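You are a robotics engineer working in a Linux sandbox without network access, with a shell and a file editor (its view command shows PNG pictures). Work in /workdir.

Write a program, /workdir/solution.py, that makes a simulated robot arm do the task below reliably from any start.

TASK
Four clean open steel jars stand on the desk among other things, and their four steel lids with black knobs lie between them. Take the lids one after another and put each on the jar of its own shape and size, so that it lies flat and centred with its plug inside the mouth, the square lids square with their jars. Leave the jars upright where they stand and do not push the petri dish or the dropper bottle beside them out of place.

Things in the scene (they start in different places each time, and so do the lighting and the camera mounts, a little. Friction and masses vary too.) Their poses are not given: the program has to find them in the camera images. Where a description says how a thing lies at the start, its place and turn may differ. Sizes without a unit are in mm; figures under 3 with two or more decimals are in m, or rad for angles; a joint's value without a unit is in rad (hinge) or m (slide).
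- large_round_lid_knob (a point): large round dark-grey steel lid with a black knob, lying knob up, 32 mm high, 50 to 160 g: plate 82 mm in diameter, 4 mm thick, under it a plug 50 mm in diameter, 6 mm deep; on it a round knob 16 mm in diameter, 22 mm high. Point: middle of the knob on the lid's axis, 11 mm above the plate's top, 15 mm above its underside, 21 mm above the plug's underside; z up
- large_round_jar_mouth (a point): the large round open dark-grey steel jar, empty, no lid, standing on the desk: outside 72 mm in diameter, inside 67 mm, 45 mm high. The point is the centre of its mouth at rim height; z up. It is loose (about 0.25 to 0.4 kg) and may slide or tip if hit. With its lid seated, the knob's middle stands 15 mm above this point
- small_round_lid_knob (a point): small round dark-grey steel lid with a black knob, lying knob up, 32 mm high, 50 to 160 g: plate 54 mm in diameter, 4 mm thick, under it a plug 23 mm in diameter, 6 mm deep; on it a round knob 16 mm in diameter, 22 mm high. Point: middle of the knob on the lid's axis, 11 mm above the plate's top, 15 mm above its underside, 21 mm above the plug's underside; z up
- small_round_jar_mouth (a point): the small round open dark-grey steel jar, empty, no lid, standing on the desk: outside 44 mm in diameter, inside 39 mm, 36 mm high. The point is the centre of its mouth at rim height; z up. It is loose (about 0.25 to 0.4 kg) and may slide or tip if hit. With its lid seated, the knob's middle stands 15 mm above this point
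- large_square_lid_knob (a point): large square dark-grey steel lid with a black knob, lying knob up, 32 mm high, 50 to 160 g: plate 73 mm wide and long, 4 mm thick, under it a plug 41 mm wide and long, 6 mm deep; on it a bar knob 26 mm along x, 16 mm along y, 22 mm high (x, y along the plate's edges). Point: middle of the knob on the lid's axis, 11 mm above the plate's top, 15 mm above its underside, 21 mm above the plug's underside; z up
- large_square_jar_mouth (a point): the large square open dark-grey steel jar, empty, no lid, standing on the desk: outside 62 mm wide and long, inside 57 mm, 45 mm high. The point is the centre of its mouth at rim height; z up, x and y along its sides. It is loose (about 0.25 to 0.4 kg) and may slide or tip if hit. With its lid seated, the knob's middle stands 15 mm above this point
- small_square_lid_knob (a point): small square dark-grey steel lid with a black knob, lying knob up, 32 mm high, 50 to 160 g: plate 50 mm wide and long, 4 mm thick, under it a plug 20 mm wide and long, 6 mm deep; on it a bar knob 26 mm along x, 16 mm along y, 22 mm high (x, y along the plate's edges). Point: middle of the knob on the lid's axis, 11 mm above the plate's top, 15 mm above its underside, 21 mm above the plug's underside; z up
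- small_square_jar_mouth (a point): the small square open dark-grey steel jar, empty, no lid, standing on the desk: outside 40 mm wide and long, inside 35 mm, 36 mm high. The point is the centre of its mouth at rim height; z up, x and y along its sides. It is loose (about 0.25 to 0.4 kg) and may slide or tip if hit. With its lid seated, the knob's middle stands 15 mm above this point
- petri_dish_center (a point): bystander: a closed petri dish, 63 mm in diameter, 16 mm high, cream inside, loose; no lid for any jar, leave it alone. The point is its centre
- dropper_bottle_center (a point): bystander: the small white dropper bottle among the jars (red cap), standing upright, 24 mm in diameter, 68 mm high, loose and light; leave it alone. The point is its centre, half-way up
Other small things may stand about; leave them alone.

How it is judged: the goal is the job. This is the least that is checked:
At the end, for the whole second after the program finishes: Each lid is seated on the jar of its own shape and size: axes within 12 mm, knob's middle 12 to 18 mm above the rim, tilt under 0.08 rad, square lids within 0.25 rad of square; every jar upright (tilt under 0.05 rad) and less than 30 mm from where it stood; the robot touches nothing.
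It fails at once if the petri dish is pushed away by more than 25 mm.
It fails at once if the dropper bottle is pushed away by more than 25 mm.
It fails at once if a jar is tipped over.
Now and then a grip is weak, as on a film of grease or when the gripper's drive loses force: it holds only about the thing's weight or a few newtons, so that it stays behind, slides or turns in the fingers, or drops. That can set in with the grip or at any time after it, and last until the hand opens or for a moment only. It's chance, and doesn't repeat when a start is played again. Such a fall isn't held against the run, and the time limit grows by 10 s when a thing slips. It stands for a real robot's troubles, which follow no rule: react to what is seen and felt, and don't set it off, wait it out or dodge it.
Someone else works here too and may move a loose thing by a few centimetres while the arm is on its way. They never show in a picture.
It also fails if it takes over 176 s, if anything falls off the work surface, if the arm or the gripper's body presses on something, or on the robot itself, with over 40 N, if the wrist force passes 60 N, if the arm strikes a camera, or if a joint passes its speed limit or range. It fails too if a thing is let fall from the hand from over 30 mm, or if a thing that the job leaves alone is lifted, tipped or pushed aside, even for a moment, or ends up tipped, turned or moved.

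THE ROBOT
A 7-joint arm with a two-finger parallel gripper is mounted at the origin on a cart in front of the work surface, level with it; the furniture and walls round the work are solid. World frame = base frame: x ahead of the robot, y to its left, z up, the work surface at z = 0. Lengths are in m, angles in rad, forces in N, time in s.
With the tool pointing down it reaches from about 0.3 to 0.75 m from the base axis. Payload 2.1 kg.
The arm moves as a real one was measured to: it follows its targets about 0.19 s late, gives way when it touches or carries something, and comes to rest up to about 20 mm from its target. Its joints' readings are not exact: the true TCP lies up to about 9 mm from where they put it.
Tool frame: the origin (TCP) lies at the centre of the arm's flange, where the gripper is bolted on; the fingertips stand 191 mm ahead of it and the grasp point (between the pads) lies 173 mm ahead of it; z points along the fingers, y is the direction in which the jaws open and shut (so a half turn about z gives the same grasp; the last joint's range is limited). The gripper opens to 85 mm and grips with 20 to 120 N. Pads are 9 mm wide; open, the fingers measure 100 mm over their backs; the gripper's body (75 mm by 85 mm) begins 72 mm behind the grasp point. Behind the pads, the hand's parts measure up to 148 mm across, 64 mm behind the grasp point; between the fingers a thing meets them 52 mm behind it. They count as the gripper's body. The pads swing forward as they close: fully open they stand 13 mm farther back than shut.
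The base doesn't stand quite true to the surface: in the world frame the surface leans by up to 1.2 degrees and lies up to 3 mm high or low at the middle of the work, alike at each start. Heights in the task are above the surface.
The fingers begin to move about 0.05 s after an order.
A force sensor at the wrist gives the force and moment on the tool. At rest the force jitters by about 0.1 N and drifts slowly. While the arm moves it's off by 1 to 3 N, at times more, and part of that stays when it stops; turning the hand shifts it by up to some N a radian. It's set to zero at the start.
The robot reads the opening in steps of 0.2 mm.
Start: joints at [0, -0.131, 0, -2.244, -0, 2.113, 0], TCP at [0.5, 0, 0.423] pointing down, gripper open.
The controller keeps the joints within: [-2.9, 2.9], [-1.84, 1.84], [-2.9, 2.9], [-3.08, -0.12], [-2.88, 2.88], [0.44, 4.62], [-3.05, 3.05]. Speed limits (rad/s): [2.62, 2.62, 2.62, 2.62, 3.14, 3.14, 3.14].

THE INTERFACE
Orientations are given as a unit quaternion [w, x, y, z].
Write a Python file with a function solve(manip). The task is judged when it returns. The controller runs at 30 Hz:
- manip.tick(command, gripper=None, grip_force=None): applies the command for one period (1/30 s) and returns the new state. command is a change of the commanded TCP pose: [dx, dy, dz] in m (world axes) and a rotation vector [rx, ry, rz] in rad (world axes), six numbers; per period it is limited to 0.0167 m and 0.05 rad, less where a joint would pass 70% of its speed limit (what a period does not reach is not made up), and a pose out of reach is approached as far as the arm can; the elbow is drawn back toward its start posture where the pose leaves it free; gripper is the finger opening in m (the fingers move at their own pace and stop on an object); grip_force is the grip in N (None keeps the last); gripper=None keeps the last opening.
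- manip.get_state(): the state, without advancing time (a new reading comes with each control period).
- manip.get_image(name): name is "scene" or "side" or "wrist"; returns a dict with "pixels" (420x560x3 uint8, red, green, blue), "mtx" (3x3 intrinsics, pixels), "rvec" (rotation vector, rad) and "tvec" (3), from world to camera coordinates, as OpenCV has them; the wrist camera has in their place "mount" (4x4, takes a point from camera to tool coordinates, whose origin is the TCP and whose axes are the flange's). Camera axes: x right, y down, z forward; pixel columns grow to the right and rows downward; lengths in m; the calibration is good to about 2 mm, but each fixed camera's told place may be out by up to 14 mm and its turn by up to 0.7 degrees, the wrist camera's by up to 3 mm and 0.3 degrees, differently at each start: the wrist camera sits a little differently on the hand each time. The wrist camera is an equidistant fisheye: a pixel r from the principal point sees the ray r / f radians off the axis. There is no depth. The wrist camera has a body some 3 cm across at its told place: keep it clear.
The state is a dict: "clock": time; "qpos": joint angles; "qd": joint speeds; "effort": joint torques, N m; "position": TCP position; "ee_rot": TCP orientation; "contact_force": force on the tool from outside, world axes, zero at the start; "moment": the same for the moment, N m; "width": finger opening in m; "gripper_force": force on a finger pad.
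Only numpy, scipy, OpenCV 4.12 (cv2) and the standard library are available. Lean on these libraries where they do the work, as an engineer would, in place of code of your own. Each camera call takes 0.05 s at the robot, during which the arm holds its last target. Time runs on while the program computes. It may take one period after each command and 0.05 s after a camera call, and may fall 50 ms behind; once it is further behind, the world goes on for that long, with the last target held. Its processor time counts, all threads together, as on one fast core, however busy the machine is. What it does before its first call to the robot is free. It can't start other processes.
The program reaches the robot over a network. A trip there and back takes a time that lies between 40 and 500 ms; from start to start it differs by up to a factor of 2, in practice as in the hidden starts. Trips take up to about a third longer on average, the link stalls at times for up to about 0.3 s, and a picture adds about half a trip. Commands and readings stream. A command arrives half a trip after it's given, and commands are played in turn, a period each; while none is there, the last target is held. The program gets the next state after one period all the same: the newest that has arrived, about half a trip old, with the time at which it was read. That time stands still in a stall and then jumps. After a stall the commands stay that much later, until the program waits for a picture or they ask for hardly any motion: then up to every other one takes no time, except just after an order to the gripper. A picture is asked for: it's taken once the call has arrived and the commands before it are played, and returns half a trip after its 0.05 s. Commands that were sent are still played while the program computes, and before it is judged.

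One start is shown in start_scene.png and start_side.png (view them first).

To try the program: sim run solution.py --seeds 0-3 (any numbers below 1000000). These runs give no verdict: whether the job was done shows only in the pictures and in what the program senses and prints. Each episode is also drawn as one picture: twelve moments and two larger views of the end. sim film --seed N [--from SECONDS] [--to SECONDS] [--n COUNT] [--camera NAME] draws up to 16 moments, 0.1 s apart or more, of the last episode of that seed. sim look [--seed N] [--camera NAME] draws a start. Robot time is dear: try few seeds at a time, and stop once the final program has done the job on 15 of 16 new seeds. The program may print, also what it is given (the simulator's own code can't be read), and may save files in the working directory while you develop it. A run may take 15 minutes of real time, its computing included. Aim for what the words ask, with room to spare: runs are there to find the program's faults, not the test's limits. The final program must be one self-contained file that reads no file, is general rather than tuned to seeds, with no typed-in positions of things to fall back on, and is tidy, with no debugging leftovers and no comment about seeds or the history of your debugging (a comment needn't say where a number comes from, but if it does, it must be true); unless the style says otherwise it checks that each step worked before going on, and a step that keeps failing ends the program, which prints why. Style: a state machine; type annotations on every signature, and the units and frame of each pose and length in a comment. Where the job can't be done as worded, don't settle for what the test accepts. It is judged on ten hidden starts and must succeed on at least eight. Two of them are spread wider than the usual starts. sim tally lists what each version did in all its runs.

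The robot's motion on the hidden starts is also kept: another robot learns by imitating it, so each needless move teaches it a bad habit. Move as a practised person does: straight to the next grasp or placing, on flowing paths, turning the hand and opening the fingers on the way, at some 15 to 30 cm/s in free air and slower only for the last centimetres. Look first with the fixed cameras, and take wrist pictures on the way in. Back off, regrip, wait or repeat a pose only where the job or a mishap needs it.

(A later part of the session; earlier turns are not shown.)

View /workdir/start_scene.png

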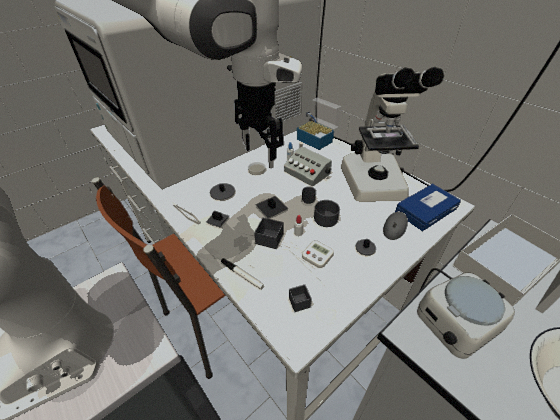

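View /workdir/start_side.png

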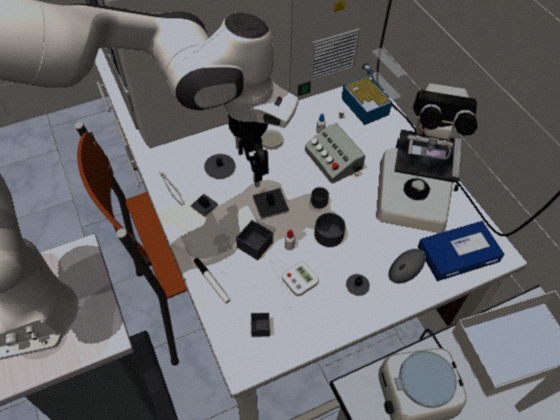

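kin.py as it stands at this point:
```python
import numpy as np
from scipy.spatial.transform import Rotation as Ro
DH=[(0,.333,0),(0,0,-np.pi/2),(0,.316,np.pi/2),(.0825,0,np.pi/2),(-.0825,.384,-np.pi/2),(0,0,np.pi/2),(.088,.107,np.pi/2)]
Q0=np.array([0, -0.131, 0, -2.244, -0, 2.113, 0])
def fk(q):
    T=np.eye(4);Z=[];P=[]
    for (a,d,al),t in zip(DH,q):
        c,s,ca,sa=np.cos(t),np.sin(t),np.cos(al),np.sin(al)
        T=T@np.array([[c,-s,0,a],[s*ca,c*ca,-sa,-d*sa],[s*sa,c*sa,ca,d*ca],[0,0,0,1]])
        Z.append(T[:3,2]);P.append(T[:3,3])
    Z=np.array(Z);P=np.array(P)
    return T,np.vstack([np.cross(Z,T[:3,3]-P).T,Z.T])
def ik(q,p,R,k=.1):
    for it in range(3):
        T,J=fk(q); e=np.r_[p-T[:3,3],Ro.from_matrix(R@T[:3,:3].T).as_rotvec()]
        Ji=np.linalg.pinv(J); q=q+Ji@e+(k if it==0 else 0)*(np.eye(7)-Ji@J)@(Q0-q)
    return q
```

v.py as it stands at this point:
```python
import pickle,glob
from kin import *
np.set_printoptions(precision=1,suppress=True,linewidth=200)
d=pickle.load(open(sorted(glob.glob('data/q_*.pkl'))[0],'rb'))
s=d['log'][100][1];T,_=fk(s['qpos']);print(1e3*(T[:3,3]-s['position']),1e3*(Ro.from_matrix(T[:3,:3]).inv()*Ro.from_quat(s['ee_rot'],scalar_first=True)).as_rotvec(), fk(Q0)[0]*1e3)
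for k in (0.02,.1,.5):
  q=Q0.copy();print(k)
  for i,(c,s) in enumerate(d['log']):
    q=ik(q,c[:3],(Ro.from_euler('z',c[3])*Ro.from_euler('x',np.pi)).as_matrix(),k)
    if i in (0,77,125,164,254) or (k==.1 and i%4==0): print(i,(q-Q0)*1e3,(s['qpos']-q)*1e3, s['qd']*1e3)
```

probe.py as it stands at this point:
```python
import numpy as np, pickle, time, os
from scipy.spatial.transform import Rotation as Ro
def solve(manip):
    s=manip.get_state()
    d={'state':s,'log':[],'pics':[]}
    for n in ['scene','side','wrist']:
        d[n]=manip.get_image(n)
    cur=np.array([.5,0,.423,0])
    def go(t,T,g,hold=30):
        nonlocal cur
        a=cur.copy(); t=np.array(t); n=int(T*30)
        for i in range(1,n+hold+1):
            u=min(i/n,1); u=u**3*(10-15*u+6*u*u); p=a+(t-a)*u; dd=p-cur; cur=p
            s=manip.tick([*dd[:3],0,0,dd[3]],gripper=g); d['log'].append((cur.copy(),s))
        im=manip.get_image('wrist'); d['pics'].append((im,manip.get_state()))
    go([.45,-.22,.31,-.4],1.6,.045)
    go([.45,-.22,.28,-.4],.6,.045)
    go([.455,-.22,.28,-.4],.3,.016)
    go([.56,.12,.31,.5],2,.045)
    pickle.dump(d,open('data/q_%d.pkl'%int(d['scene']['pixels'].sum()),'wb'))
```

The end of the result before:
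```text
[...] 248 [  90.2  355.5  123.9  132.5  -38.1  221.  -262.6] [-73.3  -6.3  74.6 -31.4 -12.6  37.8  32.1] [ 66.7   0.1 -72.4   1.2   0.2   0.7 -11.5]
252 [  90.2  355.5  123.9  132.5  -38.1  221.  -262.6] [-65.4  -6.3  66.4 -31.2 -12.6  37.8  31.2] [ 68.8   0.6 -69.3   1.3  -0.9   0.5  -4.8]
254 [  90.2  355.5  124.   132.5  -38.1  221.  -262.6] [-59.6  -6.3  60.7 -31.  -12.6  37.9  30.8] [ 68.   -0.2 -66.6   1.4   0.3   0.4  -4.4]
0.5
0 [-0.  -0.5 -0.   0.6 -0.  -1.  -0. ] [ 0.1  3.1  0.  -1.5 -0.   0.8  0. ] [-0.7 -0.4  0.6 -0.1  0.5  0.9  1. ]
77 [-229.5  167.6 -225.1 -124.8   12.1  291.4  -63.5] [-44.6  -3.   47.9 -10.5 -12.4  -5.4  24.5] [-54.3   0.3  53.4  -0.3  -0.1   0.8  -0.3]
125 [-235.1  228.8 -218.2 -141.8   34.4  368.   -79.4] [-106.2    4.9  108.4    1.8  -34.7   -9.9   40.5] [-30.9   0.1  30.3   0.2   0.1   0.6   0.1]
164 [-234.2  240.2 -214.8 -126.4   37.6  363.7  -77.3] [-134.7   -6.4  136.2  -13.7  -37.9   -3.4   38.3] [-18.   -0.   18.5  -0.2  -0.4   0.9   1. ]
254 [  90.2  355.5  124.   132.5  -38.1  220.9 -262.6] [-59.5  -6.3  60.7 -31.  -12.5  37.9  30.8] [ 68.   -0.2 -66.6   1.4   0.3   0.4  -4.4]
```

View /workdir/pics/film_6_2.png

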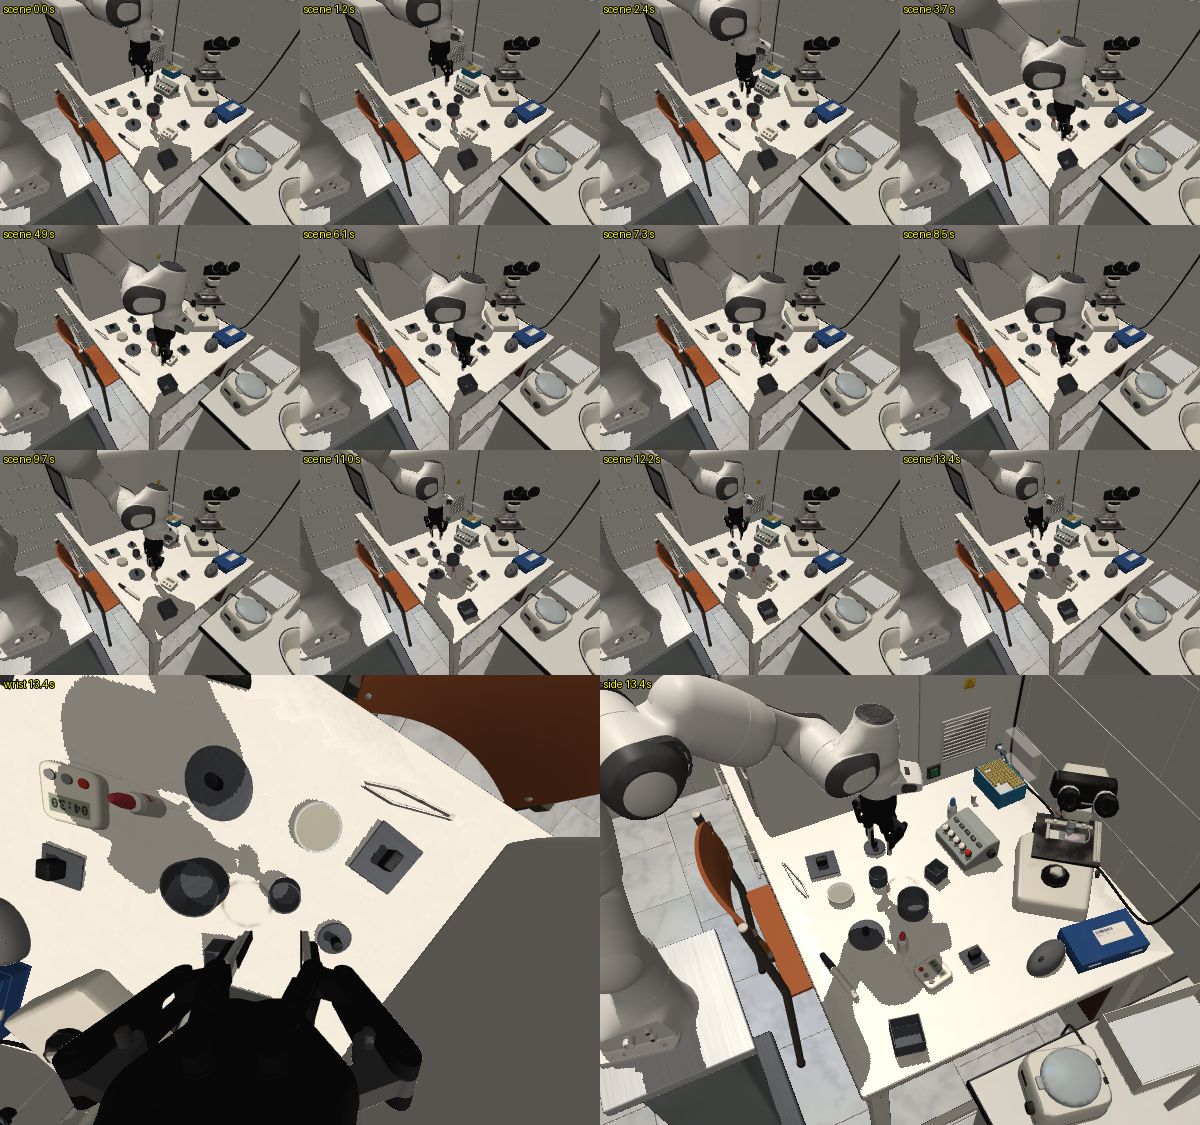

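```bash
cd /workdir; python3 - <<'E'
s=open('probe.py').read()
a=s.index("    go([.45,-.22,.31"); b=s.index("    pickle.dump")
s2=s[:a]+'''    rng=np.random.default_rng(int(d['scene']['pixels'].sum()))
    for k in range(9):
        t=np.array([rng.uniform(.36,.64),rng.uniform(-.3,.2),.36,rng.uniform(-1.1,1.1)])
        go(t,1+np.linalg.norm(t[:3]-cur[:3])/.3,.045,20)
        t=t+[*rng.normal(0,.006,2),-.07,rng.normal(0,.03)]
        go(t,1.2,.045,25)
        t=t+[*rng.normal(0,.004,2),0,0]
        go(t,.4,[.016,.03,.045][k%3],20)
        go(t+[0,0,.06,0],.8,.045,10)
'''+s[b:].replace('q_','i_')
open('probe2.py','w').write(s2)
open('probe3.py','w').write(s[:a]+s[b:].replace('q_','p_'))
E
sim run probe2.py --seeds 6-7; sim run probe3.py --seeds 8-19 | grep -v peaks
```

```text
seed 6: ran (78.22 s, 0.05 s of it while the program computed)
  peaks (forces smoothed over 0.04 s; joint_speed as a share of its limit): {'wrist_N': 2.24, 'joint_speed': 0.44}
seed 7: ran (88.08 s)
  peaks (forces smoothed over 0.04 s; joint_speed as a share of its limit): {'wrist_N': 0.94, 'joint_speed': 0.42}
seed 6 drawn, picture: /workdir/pics/film_8_6.png
seed 7 drawn, picture: /workdir/pics/film_8_7.png
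2 run
seed 8: ran (2.73 s)
seed 9: ran (3.04 s)
seed 10: ran (2.58 s)
seed 11: ran (2.89 s)
seed 12: ran (2.96 s)
seed 13: ran (3.24 s)
seed 14: ran (2.59 s)
seed 15: ran (3.42 s)
seed 16: ran (3.26 s)
seed 17: ran (2.48 s)
seed 18: ran (3.42 s)
seed 19: ran (2.79 s)
12 run
```

```bash
cd /workdir; cat > ident.py <<'E'
import pickle,glob,sys
from kin import *
from scipy.optimize import least_squares
np.set_printoptions(precision=2,suppress=True,linewidth=200)
def ik2(q,p,R,k):
    for it in range(2):
        T,J=fk(q); e=np.r_[p-T[:3,3],Ro.from_matrix(R@T[:3,:3].T).as_rotvec()]
        Ji=np.linalg.pinv(J); n=np.zeros(7); n[2]=-q[2]
        q=q+Ji@e+(k if it==0 else 0)*(np.eye(7)-Ji@J)@n
    return q
D=[pickle.load(open(f,'rb')) for f in sorted(glob.glob('data/i_*.pkl'))]
if __name__=='__main__':
  for k in (.01,.02,.03,.05):
    E=[]
    for d in D:
        q=Q0.copy()
        for i,(c,s) in enumerate(d['log']):
            q=ik2(q,c[:3],(Ro.from_euler('z',c[3])*Ro.from_euler('x',np.pi)).as_matrix(),k)
            if i+1<len(d['log']) and np.all(c==d['log'][i-9][0]) and np.any(c!=d['log'][i+1][0]): 
                E.append(s['qpos']-q)
                if k==.02 and d is D[0]: print(q,E[-1]*1e3,(s['position']+Ro.from_quat(s['ee_rot'],scalar_first=True).apply([0,0,.18])-c[:3]+[0,0,.18])*1e3)
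    print(k,np.mean(E,0)*1e3,np.std(E,0)*1e3)
E
python3 ident.py; which gcc cc
```

```bash
cd /workdir; cat > v.py <<'E'
import pickle,glob,cv2,numpy as np
ims=[]
X,Y=np.meshgrid(np.arange(.25,.95,.002),np.arange(.4,-.5,-.002))
P=np.dstack([X,Y,0*X]).reshape(-1,3)
for f in sorted(glob.glob('data/?_*.pkl')):
    d=pickle.load(open(f,'rb'))['side']
    uv=cv2.projectPoints(P,d['rvec'],d['tvec'],d['mtx'],None)[0].reshape(*X.shape,2).astype('f')
    ims.append(cv2.remap(d['pixels'][...,::-1].copy(),uv,None,1))
cv2.imwrite('v.png',np.vstack([np.hstack(ims[i:i+5]) for i in range(0,20,5)]))
E
python3 v.py
```

View /workdir/v.png

```text
0.01 [ 4.21 14.91 -4.51 -6.06  4.06 15.56 -4.98] [ 32.09  21.87  33.07  15.88  11.75  34.64 105.3 ]
[ 0.07  0.1   0.03 -2.14 -0.    2.24 -0.48] [  1.08  -8.52  -3.89 -22.88   4.16   0.96  21.4 ] [-8.84 -1.83 -5.28]
[ 0.1   0.23  0.02 -2.17 -0.01  2.39 -0.47] [ -7.72   6.94   7.83   3.61   7.   -12.25   9.12] [-3.35  0.91 -3.46]
[ 0.1   0.22  0.01 -2.18 -0.    2.4  -0.48] [ -4.95  12.15   5.4   11.17   4.7  -14.52  15.33] [-1.28  0.95 -3.49]
[ 0.1   0.12  0.01 -2.13 -0.    2.26 -0.48] [ -5.2   54.99   6.05 -20.85   1.71  81.52  17.38] [  3.39   1.42 -32.59]
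[-0.28 -0.37 -0.09 -2.65 -0.04  2.29  0.75] [ 43.31  35.12 -38.06  20.85  12.94  -0.54 -92.2 ] [ 6.09  4.28 -5.56]
[-0.33 -0.22 -0.06 -2.73 -0.02  2.51  0.74] [ 26.89   3.56 -29.96   2.93  -8.05 -13.29 -63.19] [-3.03  0.76 -1.63]
[-0.35 -0.23 -0.05 -2.74 -0.02  2.51  0.72] [ 25.09  13.11 -26.45  10.49 -10.76 -13.58 -48.62] [-1.18  0.1  -2.45]
[-0.37 -0.37 -0.03 -2.68 -0.02  2.32  0.72] [ 24.16  73.81 -25.49 -24.47 -12.65  97.77 -47.36] [  2.26  -1.2  -30.57]
[-0.38 -0.29 -0.16 -2.58 -0.06  2.29 -0.15] [ 27.44 -10.61 -21.9  -30.14  10.56  38.38 -16.74] [ 1.52  6.77 -5.55]
[-0.44 -0.13 -0.09 -2.64 -0.02  2.51 -0.11] [ 19.65   4.45 -22.16   3.19  -8.03 -13.34 -64.74] [-3.37  0.45 -1.94]
[-0.47 -0.13 -0.07 -2.63 -0.01  2.51 -0.13] [ 19.82  -1.02 -21.34  -2.8   -9.8  -11.36 -50.51] [-4.44  1.55 -1.73]
[-0.49 -0.26 -0.05 -2.58 -0.02  2.32 -0.13] [ 20.43  69.14 -21.24 -23.36  -7.25  93.05 -52.21] [  1.96  -1.7  -30.98]
[ 0.02 -0.13  0.13 -2.41  0.02  2.29 -0.84] [-29.74  -8.96  31.44 -30.73   2.92  37.52 -22.98] [-2.66 -0.56 -6.01]
[ 0.07  0.04  0.07 -2.42 -0.    2.47 -0.85] [ -9.55  -6.01  11.32 -16.36  16.74  -3.28 -30.98] [-8.67  1.57 -3.75]
[ 0.08  0.06  0.04 -2.41 -0.    2.46 -0.86] [ -4.34 -12.36   5.11 -21.6   16.07   0.93 -31.15] [-8.73  1.02 -2.34]
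[ 0.09 -0.05  0.03 -2.36  0.    2.3  -0.86] [ -3.28  66.46   4.99 -25.79   9.83  94.58 -27.39] [  1.96   2.72 -35.36]
[ 0.3  -0.35  0.12 -2.64  0.06  2.29 -0.7 ] [ -8.5   30.97   1.12   7.93  -5.75  25.04 -69.63] [ 7.05 -0.78 -6.82]
[ 0.34 -0.19  0.08 -2.7   0.02  2.51 -0.65] [ -7.13   3.73   2.79   1.51  25.23 -14.77 -81.77] [-4.17 -0.9  -2.2 ]
[ 0.36 -0.19  0.05 -2.7   0.02  2.51 -0.65] [ -0.02   1.94  -4.06  -0.32  23.08 -13.29 -74.39] [-4.4  -0.82 -2.03]
[ 0.37 -0.33  0.04 -2.65  0.02  2.32 -0.65] [ -0.18  75.6   -2.52 -24.85  22.03  97.48 -74.7 ] [  1.08   2.44 -32.22]
[-0.15  0.01 -0.16 -2.25  0.    2.26 -0.09] [ 58.89  -9.84 -60.77 -32.81  -9.85  39.93 -67.68] [-3.1 -1.4 -5.7]
[-0.22  0.14 -0.08 -2.3   0.02  2.43 -0.07] [ 31.74   7.17 -32.88   4.06  -6.24 -12.4  -64.74] [-3.5  -1.34 -2.96]
[-0.25  0.13 -0.07 -2.31  0.01  2.44 -0.08] [ 26.22  13.76 -27.31  12.41  -1.84 -14.54 -55.12] [-1.14 -1.36 -3.34]
[-0.27  0.02 -0.05 -2.26  0.    2.29 -0.08] [ 24.76  55.12 -24.31 -19.3    9.63  79.44 -63.11] [  3.62  -0.4  -29.97]
[-0.09  0.11  0.08 -2.12 -0.01  2.23 -0.24] [-21.05 -12.21  17.76 -36.02  13.95  39.93 -26.79] [-3.25  0.77 -5.45]
[-0.05  0.22  0.04 -2.17 -0.01  2.4  -0.21] [-11.     8.08   9.19   5.71  15.53 -12.89 -61.56] [-2.55  1.46 -3.25]
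[-0.04  0.23  0.03 -2.16 -0.01  2.39 -0.21] [ -7.49  -1.66   5.65  -8.76  12.74  -7.03 -61.15] [-6.12  0.98 -3.24]
[-0.04  0.14  0.02 -2.11 -0.    2.25 -0.21] [ -5.76  51.61   4.03 -20.96   6.88  79.31 -57.15] [  3.53   0.36 -31.19]
[-0.08  0.    0.   -2.26 -0.    2.26 -0.71] [ 21.67  30.34 -15.11  14.45   3.23  18.24 -17.81] [ 7.56  3.33 -7.98]
[-0.07  0.13  0.   -2.3  -0.    2.44 -0.75] [ 16.62   6.89 -17.95   3.68   4.07 -13.47 -26.6 ] [-3.52 -0.41 -3.3 ]
[-0.08  0.13  0.   -2.3  -0.    2.43 -0.76] [ 20.37   4.28 -14.44   0.02   3.32 -11.79 -21.77] [-4.1   3.44 -3.26]
[-0.08  0.03  0.   -2.26 -0.    2.29 -0.76] [ 20.1   54.41 -14.24 -19.91   3.28  78.51 -22.1 ] [  3.33   3.1  -30.13]
[-0.3  -0.33  0.   -2.62  0.    2.29  0.74] [  41.55   29.92  -45.06    8.79    2.81   23.44 -332.5 ] [ 6.55  0.03 -6.51]
[-0.31 -0.2  -0.01 -2.71 -0.    2.51  0.71] [  35.17    4.17  -31.69    3.42    6.03  -13.35 -300.72] [-1.65  4.34 -1.58]
[-0.3  -0.22  0.   -2.73  0.    2.51  0.73] [  26.04   21.03  -29.87   14.62    2.44  -12.82 -315.87] [-0.26  0.41 -3.88]
0.02 [ 14.55  14.76 -14.99  -6.02   6.21  15.41  -6.43] [ 18.74  21.75  17.76  15.89   9.88  34.63 104.54]
0.03 [ 18.19  14.68 -18.7   -6.     7.6   15.34  -7.4 ] [ 36.25  21.72  35.44  15.89  12.74  34.63 104.48]
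0.05 [ 21.02  14.61 -21.58  -5.98   8.98  15.29  -8.36] [ 58.69  21.7   58.21  15.9   17.21  34.64 104.59]
which: no gcc in (/usr/local/sbin:/usr/local/bin:/usr/sbin:/usr/bin:/sbin:/bin)
which: no cc in (/usr/local/sbin:/usr/local/bin:/usr/sbin:/usr/bin:/sbin:/bin)
```

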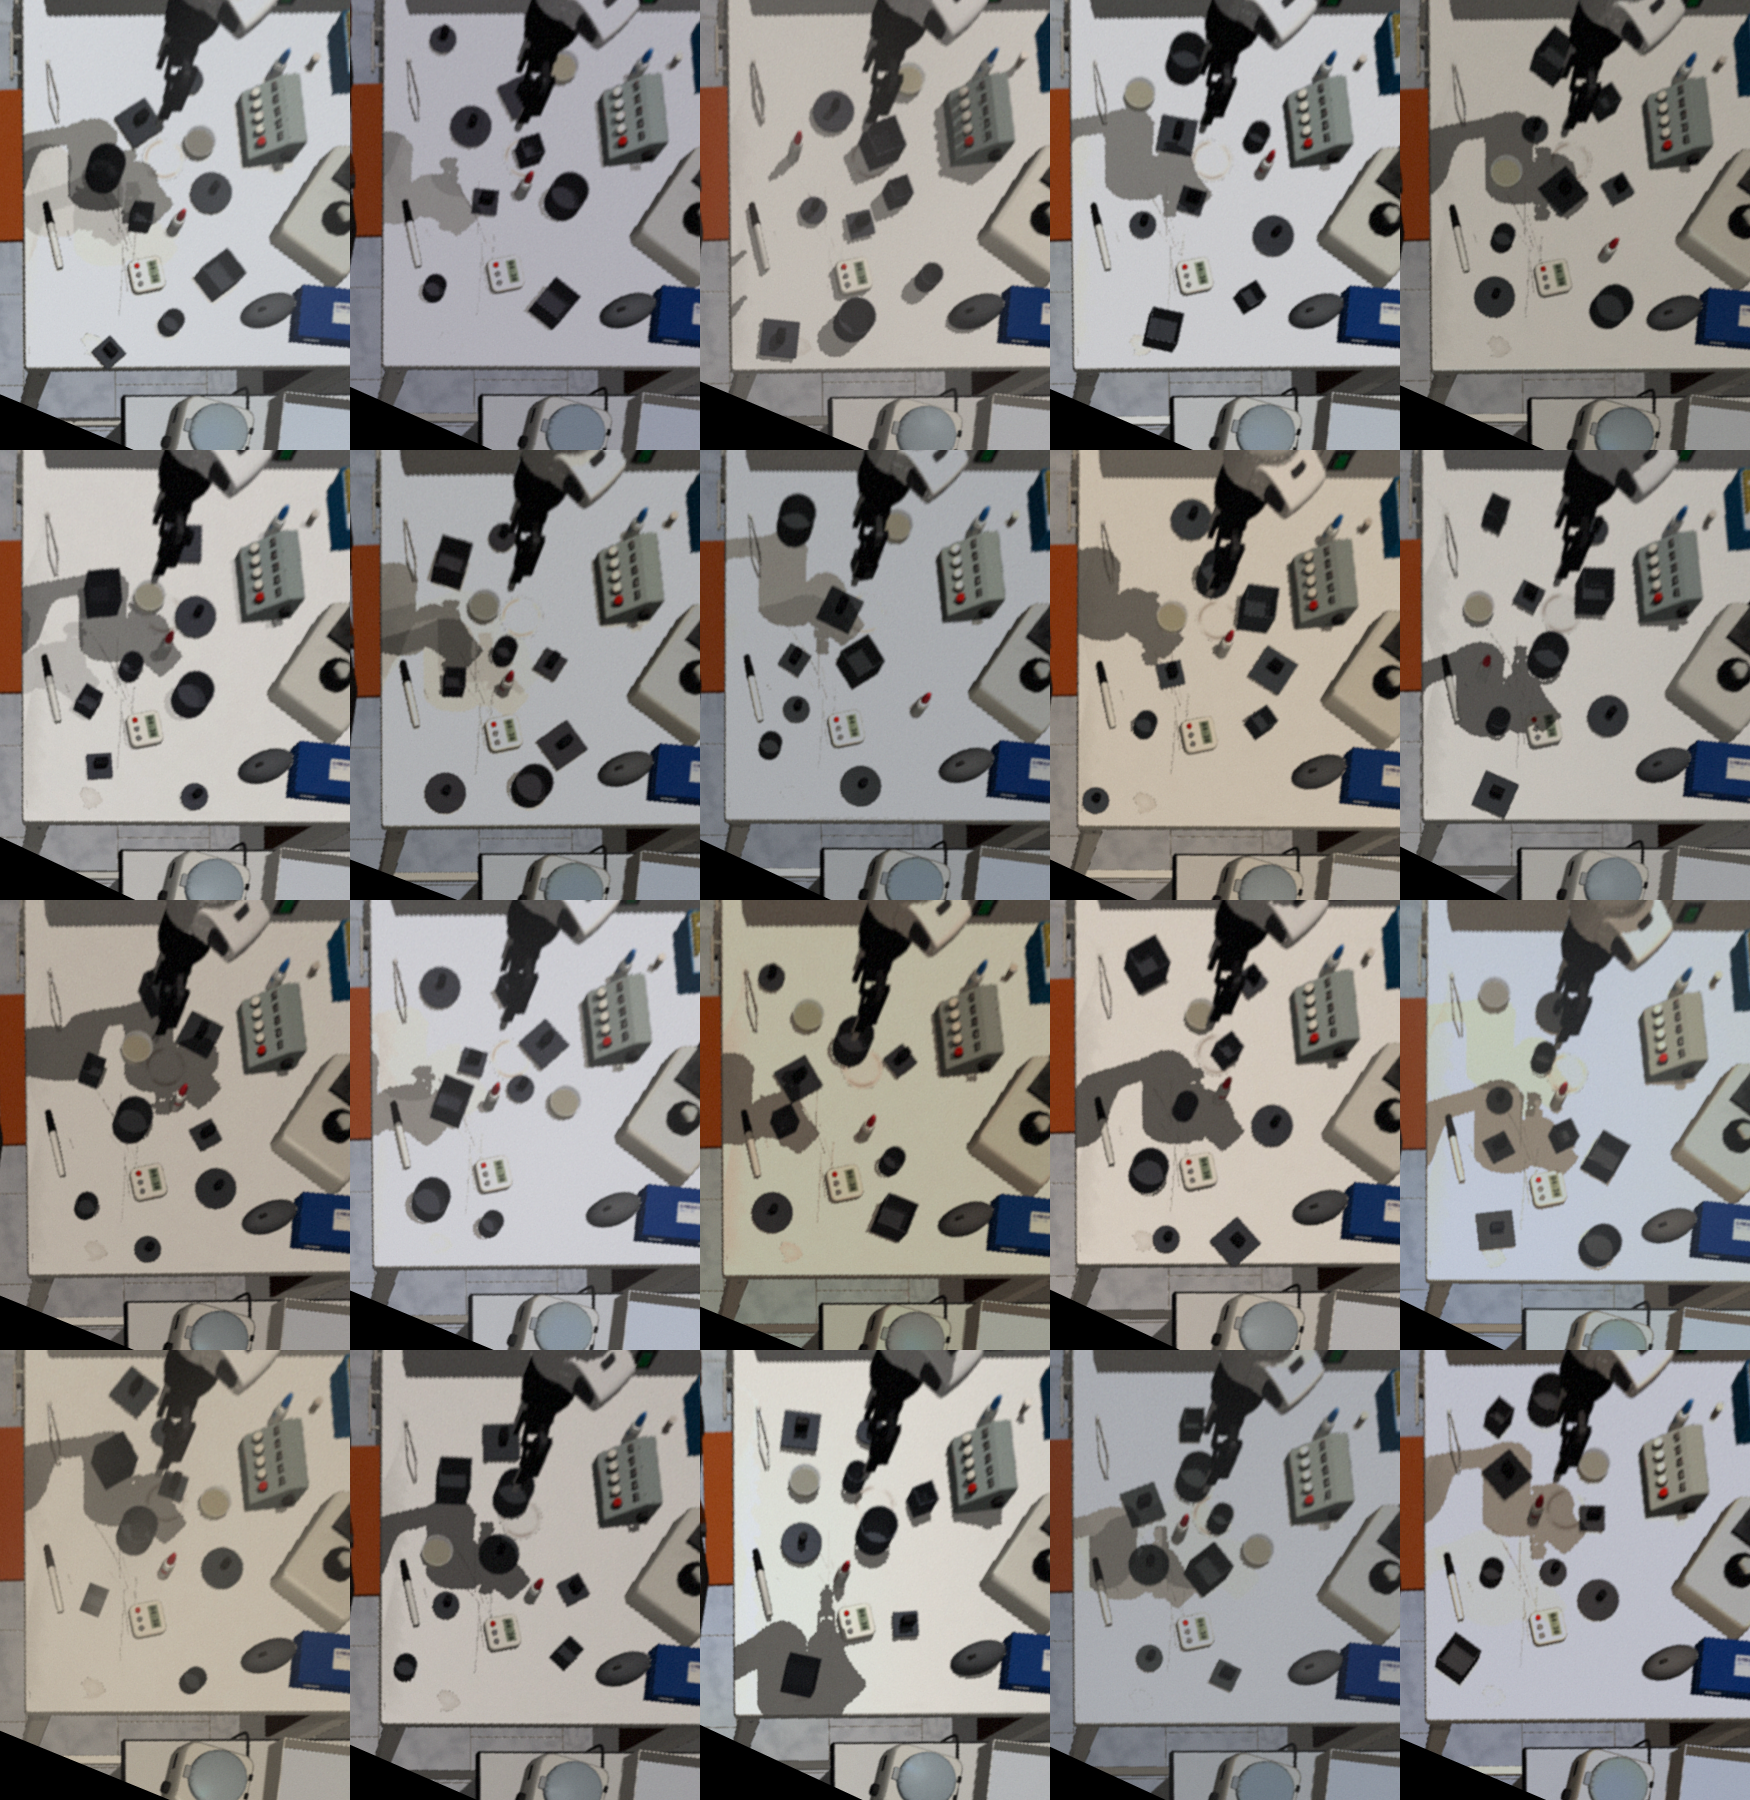

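```bash
cd /workdir; cat > ident2.py <<'E'
from ident import *
segs=[]
for r,d in enumerate(D):
    q=Q0.copy(); yaw=0; py=0; rows=[]
    for i,(c,s) in enumerate(d['log']):
        yaw+=np.clip(c[3]-py,-.05,.05); py=c[3]
        q=ik2(q,c[:3]-[0,0,.0004],(Ro.from_euler('z',yaw)*Ro.from_euler('x',np.pi)).as_matrix(),float(sys.argv[1]))
        rows.append((q,s['qpos'],s['clock'],fk(s['qpos'])[1]))
    t0=0
    for im,s in d['pics']:
        seg=[x for x in rows if t0<=x[2]<s['clock']-.01]; t0=s['clock']-.01
        segs.append((r,*map(np.array,zip(*seg))))
N=max(len(s[1]) for s in segs)
pad=lambda a:np.concatenate([a,np.repeat(a[-1:],N-len(a),0)])
QC,Q,TT,J=[np.array([pad(s[k]) for s in segs]) for k in (1,2,3,4)]
L=np.array([len(s[1]) for s in segs]); run=np.array([s[0] for s in segs])
T0=np.array([np.median(s[3]-np.arange(len(s[3]))/30) for s in segs])
Jt=J[:,:,:3]+np.cross(J[:,:,3:],np.array([0,0,-.18])[:,None],axis=-2)
def sim(p):
    kq=np.array([40,30,50,25,35,25,10.])*np.exp(p[:7]); kx=np.repeat([750,15]*np.exp(p[7:9]),3)
    dq=np.array([4,6,5,5,3,2,1.])*np.exp(p[9:16]); dx=np.repeat([37,2]*np.exp(p[16:18]),3)
    fc=.5*np.exp(p[18:25]); b=p[25:32]
    q=Q[:,0].copy(); v=0*q; out=[]
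    K=np.einsum('snai,a,snaj->snij',J,kx,J,optimize=True)+np.diag(kq); A=np.einsum('snai,a,snaj->snij',J,dx,J,optimize=True)+np.diag(dq)+K/30
    for i in range(N):
        out.append(q)
        tau=np.einsum('sij,sj->si',K[:,i],QC[:,i]-q)+b
        for it in range(12):
            for j in range(7):
                a=A[:,i,j]; r=tau[:,j]-(a*v).sum(1)+a[:,j]*v[:,j]
                v[:,j]=(r-np.minimum(np.maximum(r,-fc[j]),fc[j]))/a[:,j]
        q=q+v/30
    return np.stack(out,1)
def res(p,show=False):
    S=sim(p); R=[];E=[]
    for k in range(len(segs)):
        n=L[k]; t=(TT[k,:n]-T0[k]-p[32+run[k]])*30
        e=np.array([np.interp(t,np.arange(N),S[k,:,j]) for j in range(7)]).T-Q[k,:n]
        sp=np.linalg.norm(np.gradient(Q[k,:n],axis=0),axis=1)*30
        sp=np.convolve(sp,np.ones(5)/5,'same')
        w=1/(1+sp/.03)[:,None]
        ex=np.einsum('nij,nj->ni',Jt[k,:n],e)
        R+= [(w*ex*1e3).ravel(),(w*e*100).ravel()]; E.append(ex[-1]*1e3)
    if show:
        E=np.array(E)
        for m in range(3): print(E[m::4].mean(0),E[m::4].std(0),abs(E[m::4]).max(0))
    return np.concatenate(R+[p[:18]*3,p[18:32]*.3])
p=np.r_[np.zeros(32),.4,.4]
r=least_squares(res,p,loss='soft_l1',max_nfev=20,diff_step=None); p=r.x; res(p,1); print(r.cost)
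print('kq',np.array([40,30,50,25,35,25,10.])*np.exp(p[:7]),[750,15]*np.exp(p[7:9]),'dq',np.array([4,6,5,5,3,2,1.])*np.exp(p[9:16]),[37,2]*np.exp(p[16:18]),'fc',.5*np.exp(p[18:25]),'b',p[25:])
E
for k in .013 .0155 .0167 .02; do python3 ident2.py $k > id_$k.txt & done; wait; tail id_*.txt
```

```text
==> id_.013.txt <==
[ 0.11 -0.21 -0.36] [0.92 1.41 0.81] [1.87 2.96 2.68]
[-0.24  0.03  0.12] [0.37 0.87 0.87] [0.81 2.16 1.65]
[-0.22  0.27 -0.48] [0.38 0.94 0.64] [0.69 1.8  1.64]
856.0588976231838
kq [14.56 42.03 16.78 27.02 29.3  57.72 12.24] [745.58  23.8 ] dq [4.55 8.82 6.81 4.25 2.82 1.6  0.74] [13.78  1.85] fc [0.38 1.45 0.34 1.4  0.63 1.51 0.74] b [ 0.11  2.98  0.08 -2.12  0.06  0.09  0.02  0.6   0.39]

==> id_.0155.txt <==
[ 0.13 -0.22 -0.37] [0.87 1.25 0.77] [1.75 2.71 2.3 ]
[-0.13  0.11  0.12] [0.32 0.75 0.86] [0.62 2.27 1.67]
[-0.23  0.36 -0.49] [0.4  0.97 0.64] [0.97 1.98 1.69]
665.7739636502654
kq [40.74 37.95 37.59 25.13 34.36 50.89 12.54] [656.7   21.32] dq [4.1  8.05 6.57 4.11 2.71 1.52 0.75] [12.44  1.73] fc [0.66 1.29 0.3  1.25 0.71 1.33 0.71] b [ 0.33  2.65 -0.17 -1.88  0.09  0.08  0.01  0.59  0.39]

==> id_.0167.txt <==
[ 0.15 -0.27 -0.38] [0.86 1.13 0.77] [1.75 2.6  2.14]
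[-0.12  0.05  0.12] [0.36 0.74 0.86] [0.67 2.2  1.63]
[-0.21  0.39 -0.49] [0.42 0.95 0.64] [1.22 2.57 1.7 ]
573.0675288070279
kq [51.66 37.03 48.58 25.02 32.16 50.7  14.17] [653.97  21.94] dq [3.43 7.97 5.25 3.98 2.55 1.51 0.74] [13.41  1.87] fc [0.79 1.27 0.33 1.24 0.77 1.34 0.76] b [ 0.46  2.63 -0.33 -1.87  0.05  0.07 -0.    0.59  0.39]

==> id_.02.txt <==
[ 0.2  -0.15 -0.34] [0.79 0.87 0.71] [1.84 2.03 1.82]
[-0.11  0.03  0.11] [0.32 0.5  0.86] [0.62 1.17 1.61]
[-0.15  0.38 -0.51] [0.42 0.78 0.64] [1.05 2.14 1.73]
382.4475862761624
kq [92.32 36.27 68.26 24.23 39.4  45.92 17.87] [607.27  18.81] dq [2.91 7.67 2.78 3.91 2.63 1.4  0.85] [10.98  1.74] fc [1.33 1.22 0.53 1.19 0.95 1.19 0.79] b [ 0.97  2.46 -0.78 -1.74  0.2   0.06 -0.02  0.59  0.39]
```

```bash
cd /workdir; sed -i 's/QC\[:,i\]-q)+b/QC[:,i]-q)+b+J[:,i,2]*p[34]/; s/np.zeros(32),.4,.4\]/np.zeros(32),.59,.39,0]/' ident2.py; rm id_*; for k in .02 .0225 .025 .03; do python3 ident2.py $k > id_$k.txt & done; wait; tail id_*.txt
cat > v.py <<'E'
import pickle,glob,cv2,numpy as np
ims=[pickle.load(open(f,'rb'))['wrist']['pixels'][...,::-1] for f in sorted(glob.glob('data/?_*.pkl'))]
cv2.imwrite('v.png',cv2.resize(np.vstack([np.hstack(ims[i:i+4]) for i in range(0,20,4)]),None,fx=.85,fy=.85,interpolation=cv2.INTER_AREA))
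E
python3 v.py
```

View /workdir/v.png

```text
==> id_.02.txt <==
[-0.02 -0.13 -0.19] [0.72 0.79 0.54] [1.51 1.62 1.13]
[-0.17  0.04  0.13] [0.41 0.57 0.21] [0.8  1.25 0.62]
[-0.15  0.39 -0.26] [0.4 0.8 0.3] [0.92 2.2  1.03]
337.8229243096064
kq [103.36  30.59  70.06  25.96  41.7   47.85  17.5 ] [693.6   19.96] dq [2.84 6.65 2.69 4.27 2.61 1.35 0.85] [16.27  1.75] fc [1.5  1.23 0.56 1.27 1.01 1.27 0.81] b [ 1.1  -0.13 -0.81  0.3   0.21  0.51 -0.02  0.59  0.39 -5.44]

==> id_.0225.txt <==
[ 0.01 -0.06 -0.2 ] [0.74 0.69 0.54] [1.5  1.65 1.09]
[-0.17  0.04  0.14] [0.4  0.42 0.21] [0.82 1.   0.63]
[-0.15  0.3  -0.26] [0.33 0.42 0.29] [0.66 1.09 1.02]
261.13069339695625
kq [66.39 30.31 75.61 26.28 48.76 46.51 17.29] [670.54  19.66] dq [2.7  6.7  3.01 4.25 2.68 1.26 0.82] [12.86  1.71] fc [1.17 1.2  0.82 1.25 1.08 1.24 0.8 ] b [ 0.78 -0.11 -0.86  0.28  0.21  0.49 -0.03  0.59  0.39 -5.24]

==> id_.025.txt <==
[ 0.05 -0.03 -0.2 ] [0.73 0.64 0.54] [1.45 1.51 1.08]
[-0.17  0.01  0.14] [0.39 0.36 0.21] [0.82 0.9  0.64]
[-0.14  0.24 -0.26] [0.29 0.31 0.29] [0.66 0.95 1.02]
227.21691296444612
kq [45.44 30.93 67.51 26.88 52.12 46.97 17.36] [678.57  20.09] dq [3.05 6.89 3.57 4.35 2.67 1.22 0.81] [10.71  1.72] fc [1.04 1.22 0.93 1.28 1.16 1.25 0.81] b [ 0.56 -0.09 -0.79  0.27  0.23  0.49 -0.05  0.6   0.4  -5.27]

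==> id_.03.txt <==
[ 0.11  0.05 -0.18] [0.69 0.69 0.56] [1.61 1.46 1.14]
[-0.16 -0.02  0.15] [0.37 0.42 0.2 ] [0.76 0.94 0.64]
[-0.12  0.23 -0.26] [0.3  0.38 0.29] [0.82 1.06 1.03]
235.43501225809348
kq [27.42 33.1  47.45 28.02 41.03 47.89 16.89] [695.14  19.61] dq [4.11 7.31 5.28 4.62 2.85 1.23 0.78] [8.56 1.66] fc [0.96 1.27 0.96 1.34 1.01 1.26 0.8 ] b [ 0.32 -0.09 -0.58  0.3   0.25  0.51 -0.05  0.59  0.4  -5.43]
```

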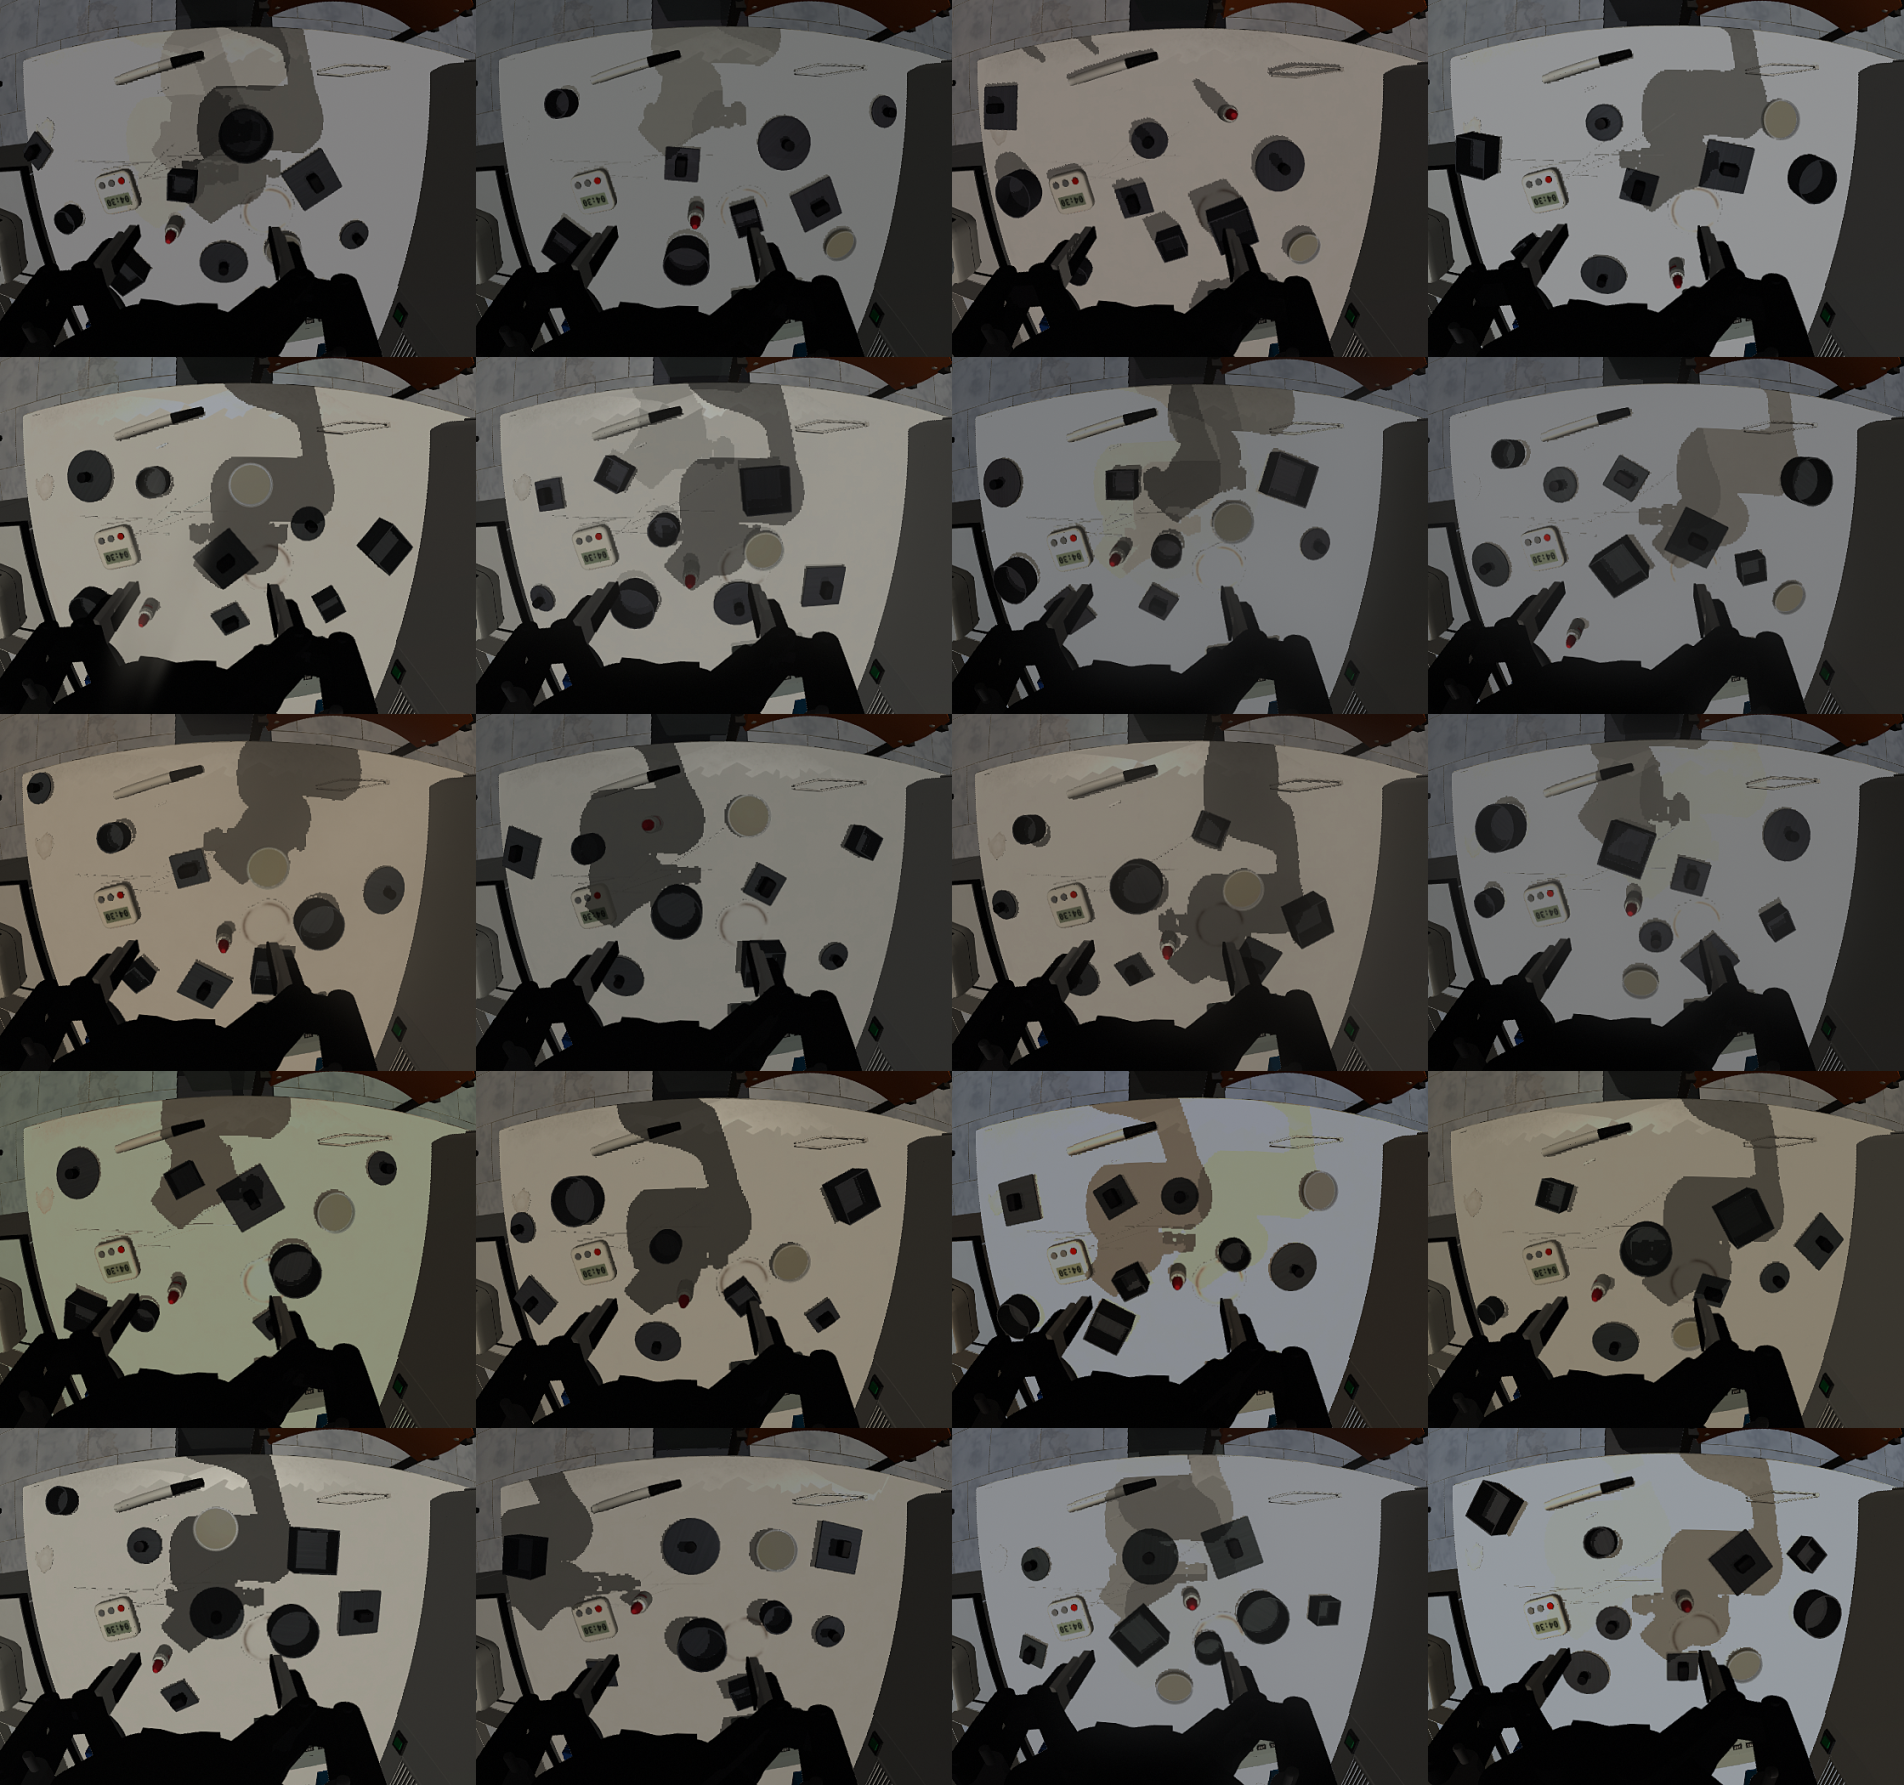

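```bash
cd /workdir; python3 ident2.py .027 > id_027.txt & cat > v.py <<'E'
import pickle,glob,cv2,numpy as np,itertools
def proj(im,P):
    M=im['mount']; c=(P-M[:3,3])@M[:3,:3]; r=np.hypot(c[:,0],c[:,1]); return c[:,:2]*(np.arctan2(r,c[:,2])/r)[:,None]*im['mtx'][0,0]+im['mtx'][:2,2]
rows=[]
for f in sorted(glob.glob('data/q_*.pkl'))[1::2]:
  d=pickle.load(open(f,'rb'))
  for im,w,tip in [(d['wrist'],.0855,.178),(d['pics'][0][0],.045,.188),(d['pics'][2][0],.016,.1907)]:
    g=(255*(im['pixels'][230:330,110:380,::-1]/255)**.6).astype('u1'); g=cv2.resize(g,None,fx=3.5,fy=3.5,interpolation=cv2.INTER_CUBIC)
    P=np.array([[x,s*(w/2+y),tip-z] for x in(-.0045,.0045) for s in (-1,1) for y in (0,.007) for z in (0,.036)])
    for u in proj(im,P): cv2.circle(g,tuple(((u-[110,230]+.5)*3.5).astype(int)),1,(0,0,255),-1)
    rows.append(g)
cv2.imwrite('v.png',np.hstack([np.vstack(rows[:3]),np.vstack(rows[3:])]))
E
python3 v.py; wait; cat id_027.txt
```

View /workdir/v.png

```text
[ 0.09  0.   -0.19] [0.7  0.63 0.55] [1.5  1.26 1.1 ]
[-0.17 -0.01  0.14] [0.39 0.37 0.2 ] [0.8  0.9  0.64]
[-0.13  0.22 -0.26] [0.29 0.33 0.29] [0.72 0.99 1.02]
223.18609902786466
kq [37.73 31.95 58.79 27.4  48.03 47.65 17.38] [690.52  20.09] dq [3.46 7.08 4.25 4.5  2.7  1.24 0.8 ] [9.87 1.72] fc [1.04 1.25 0.96 1.31 1.12 1.26 0.82] b [ 0.46 -0.09 -0.7   0.28  0.25  0.5  -0.05  0.6   0.4  -5.38]
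```

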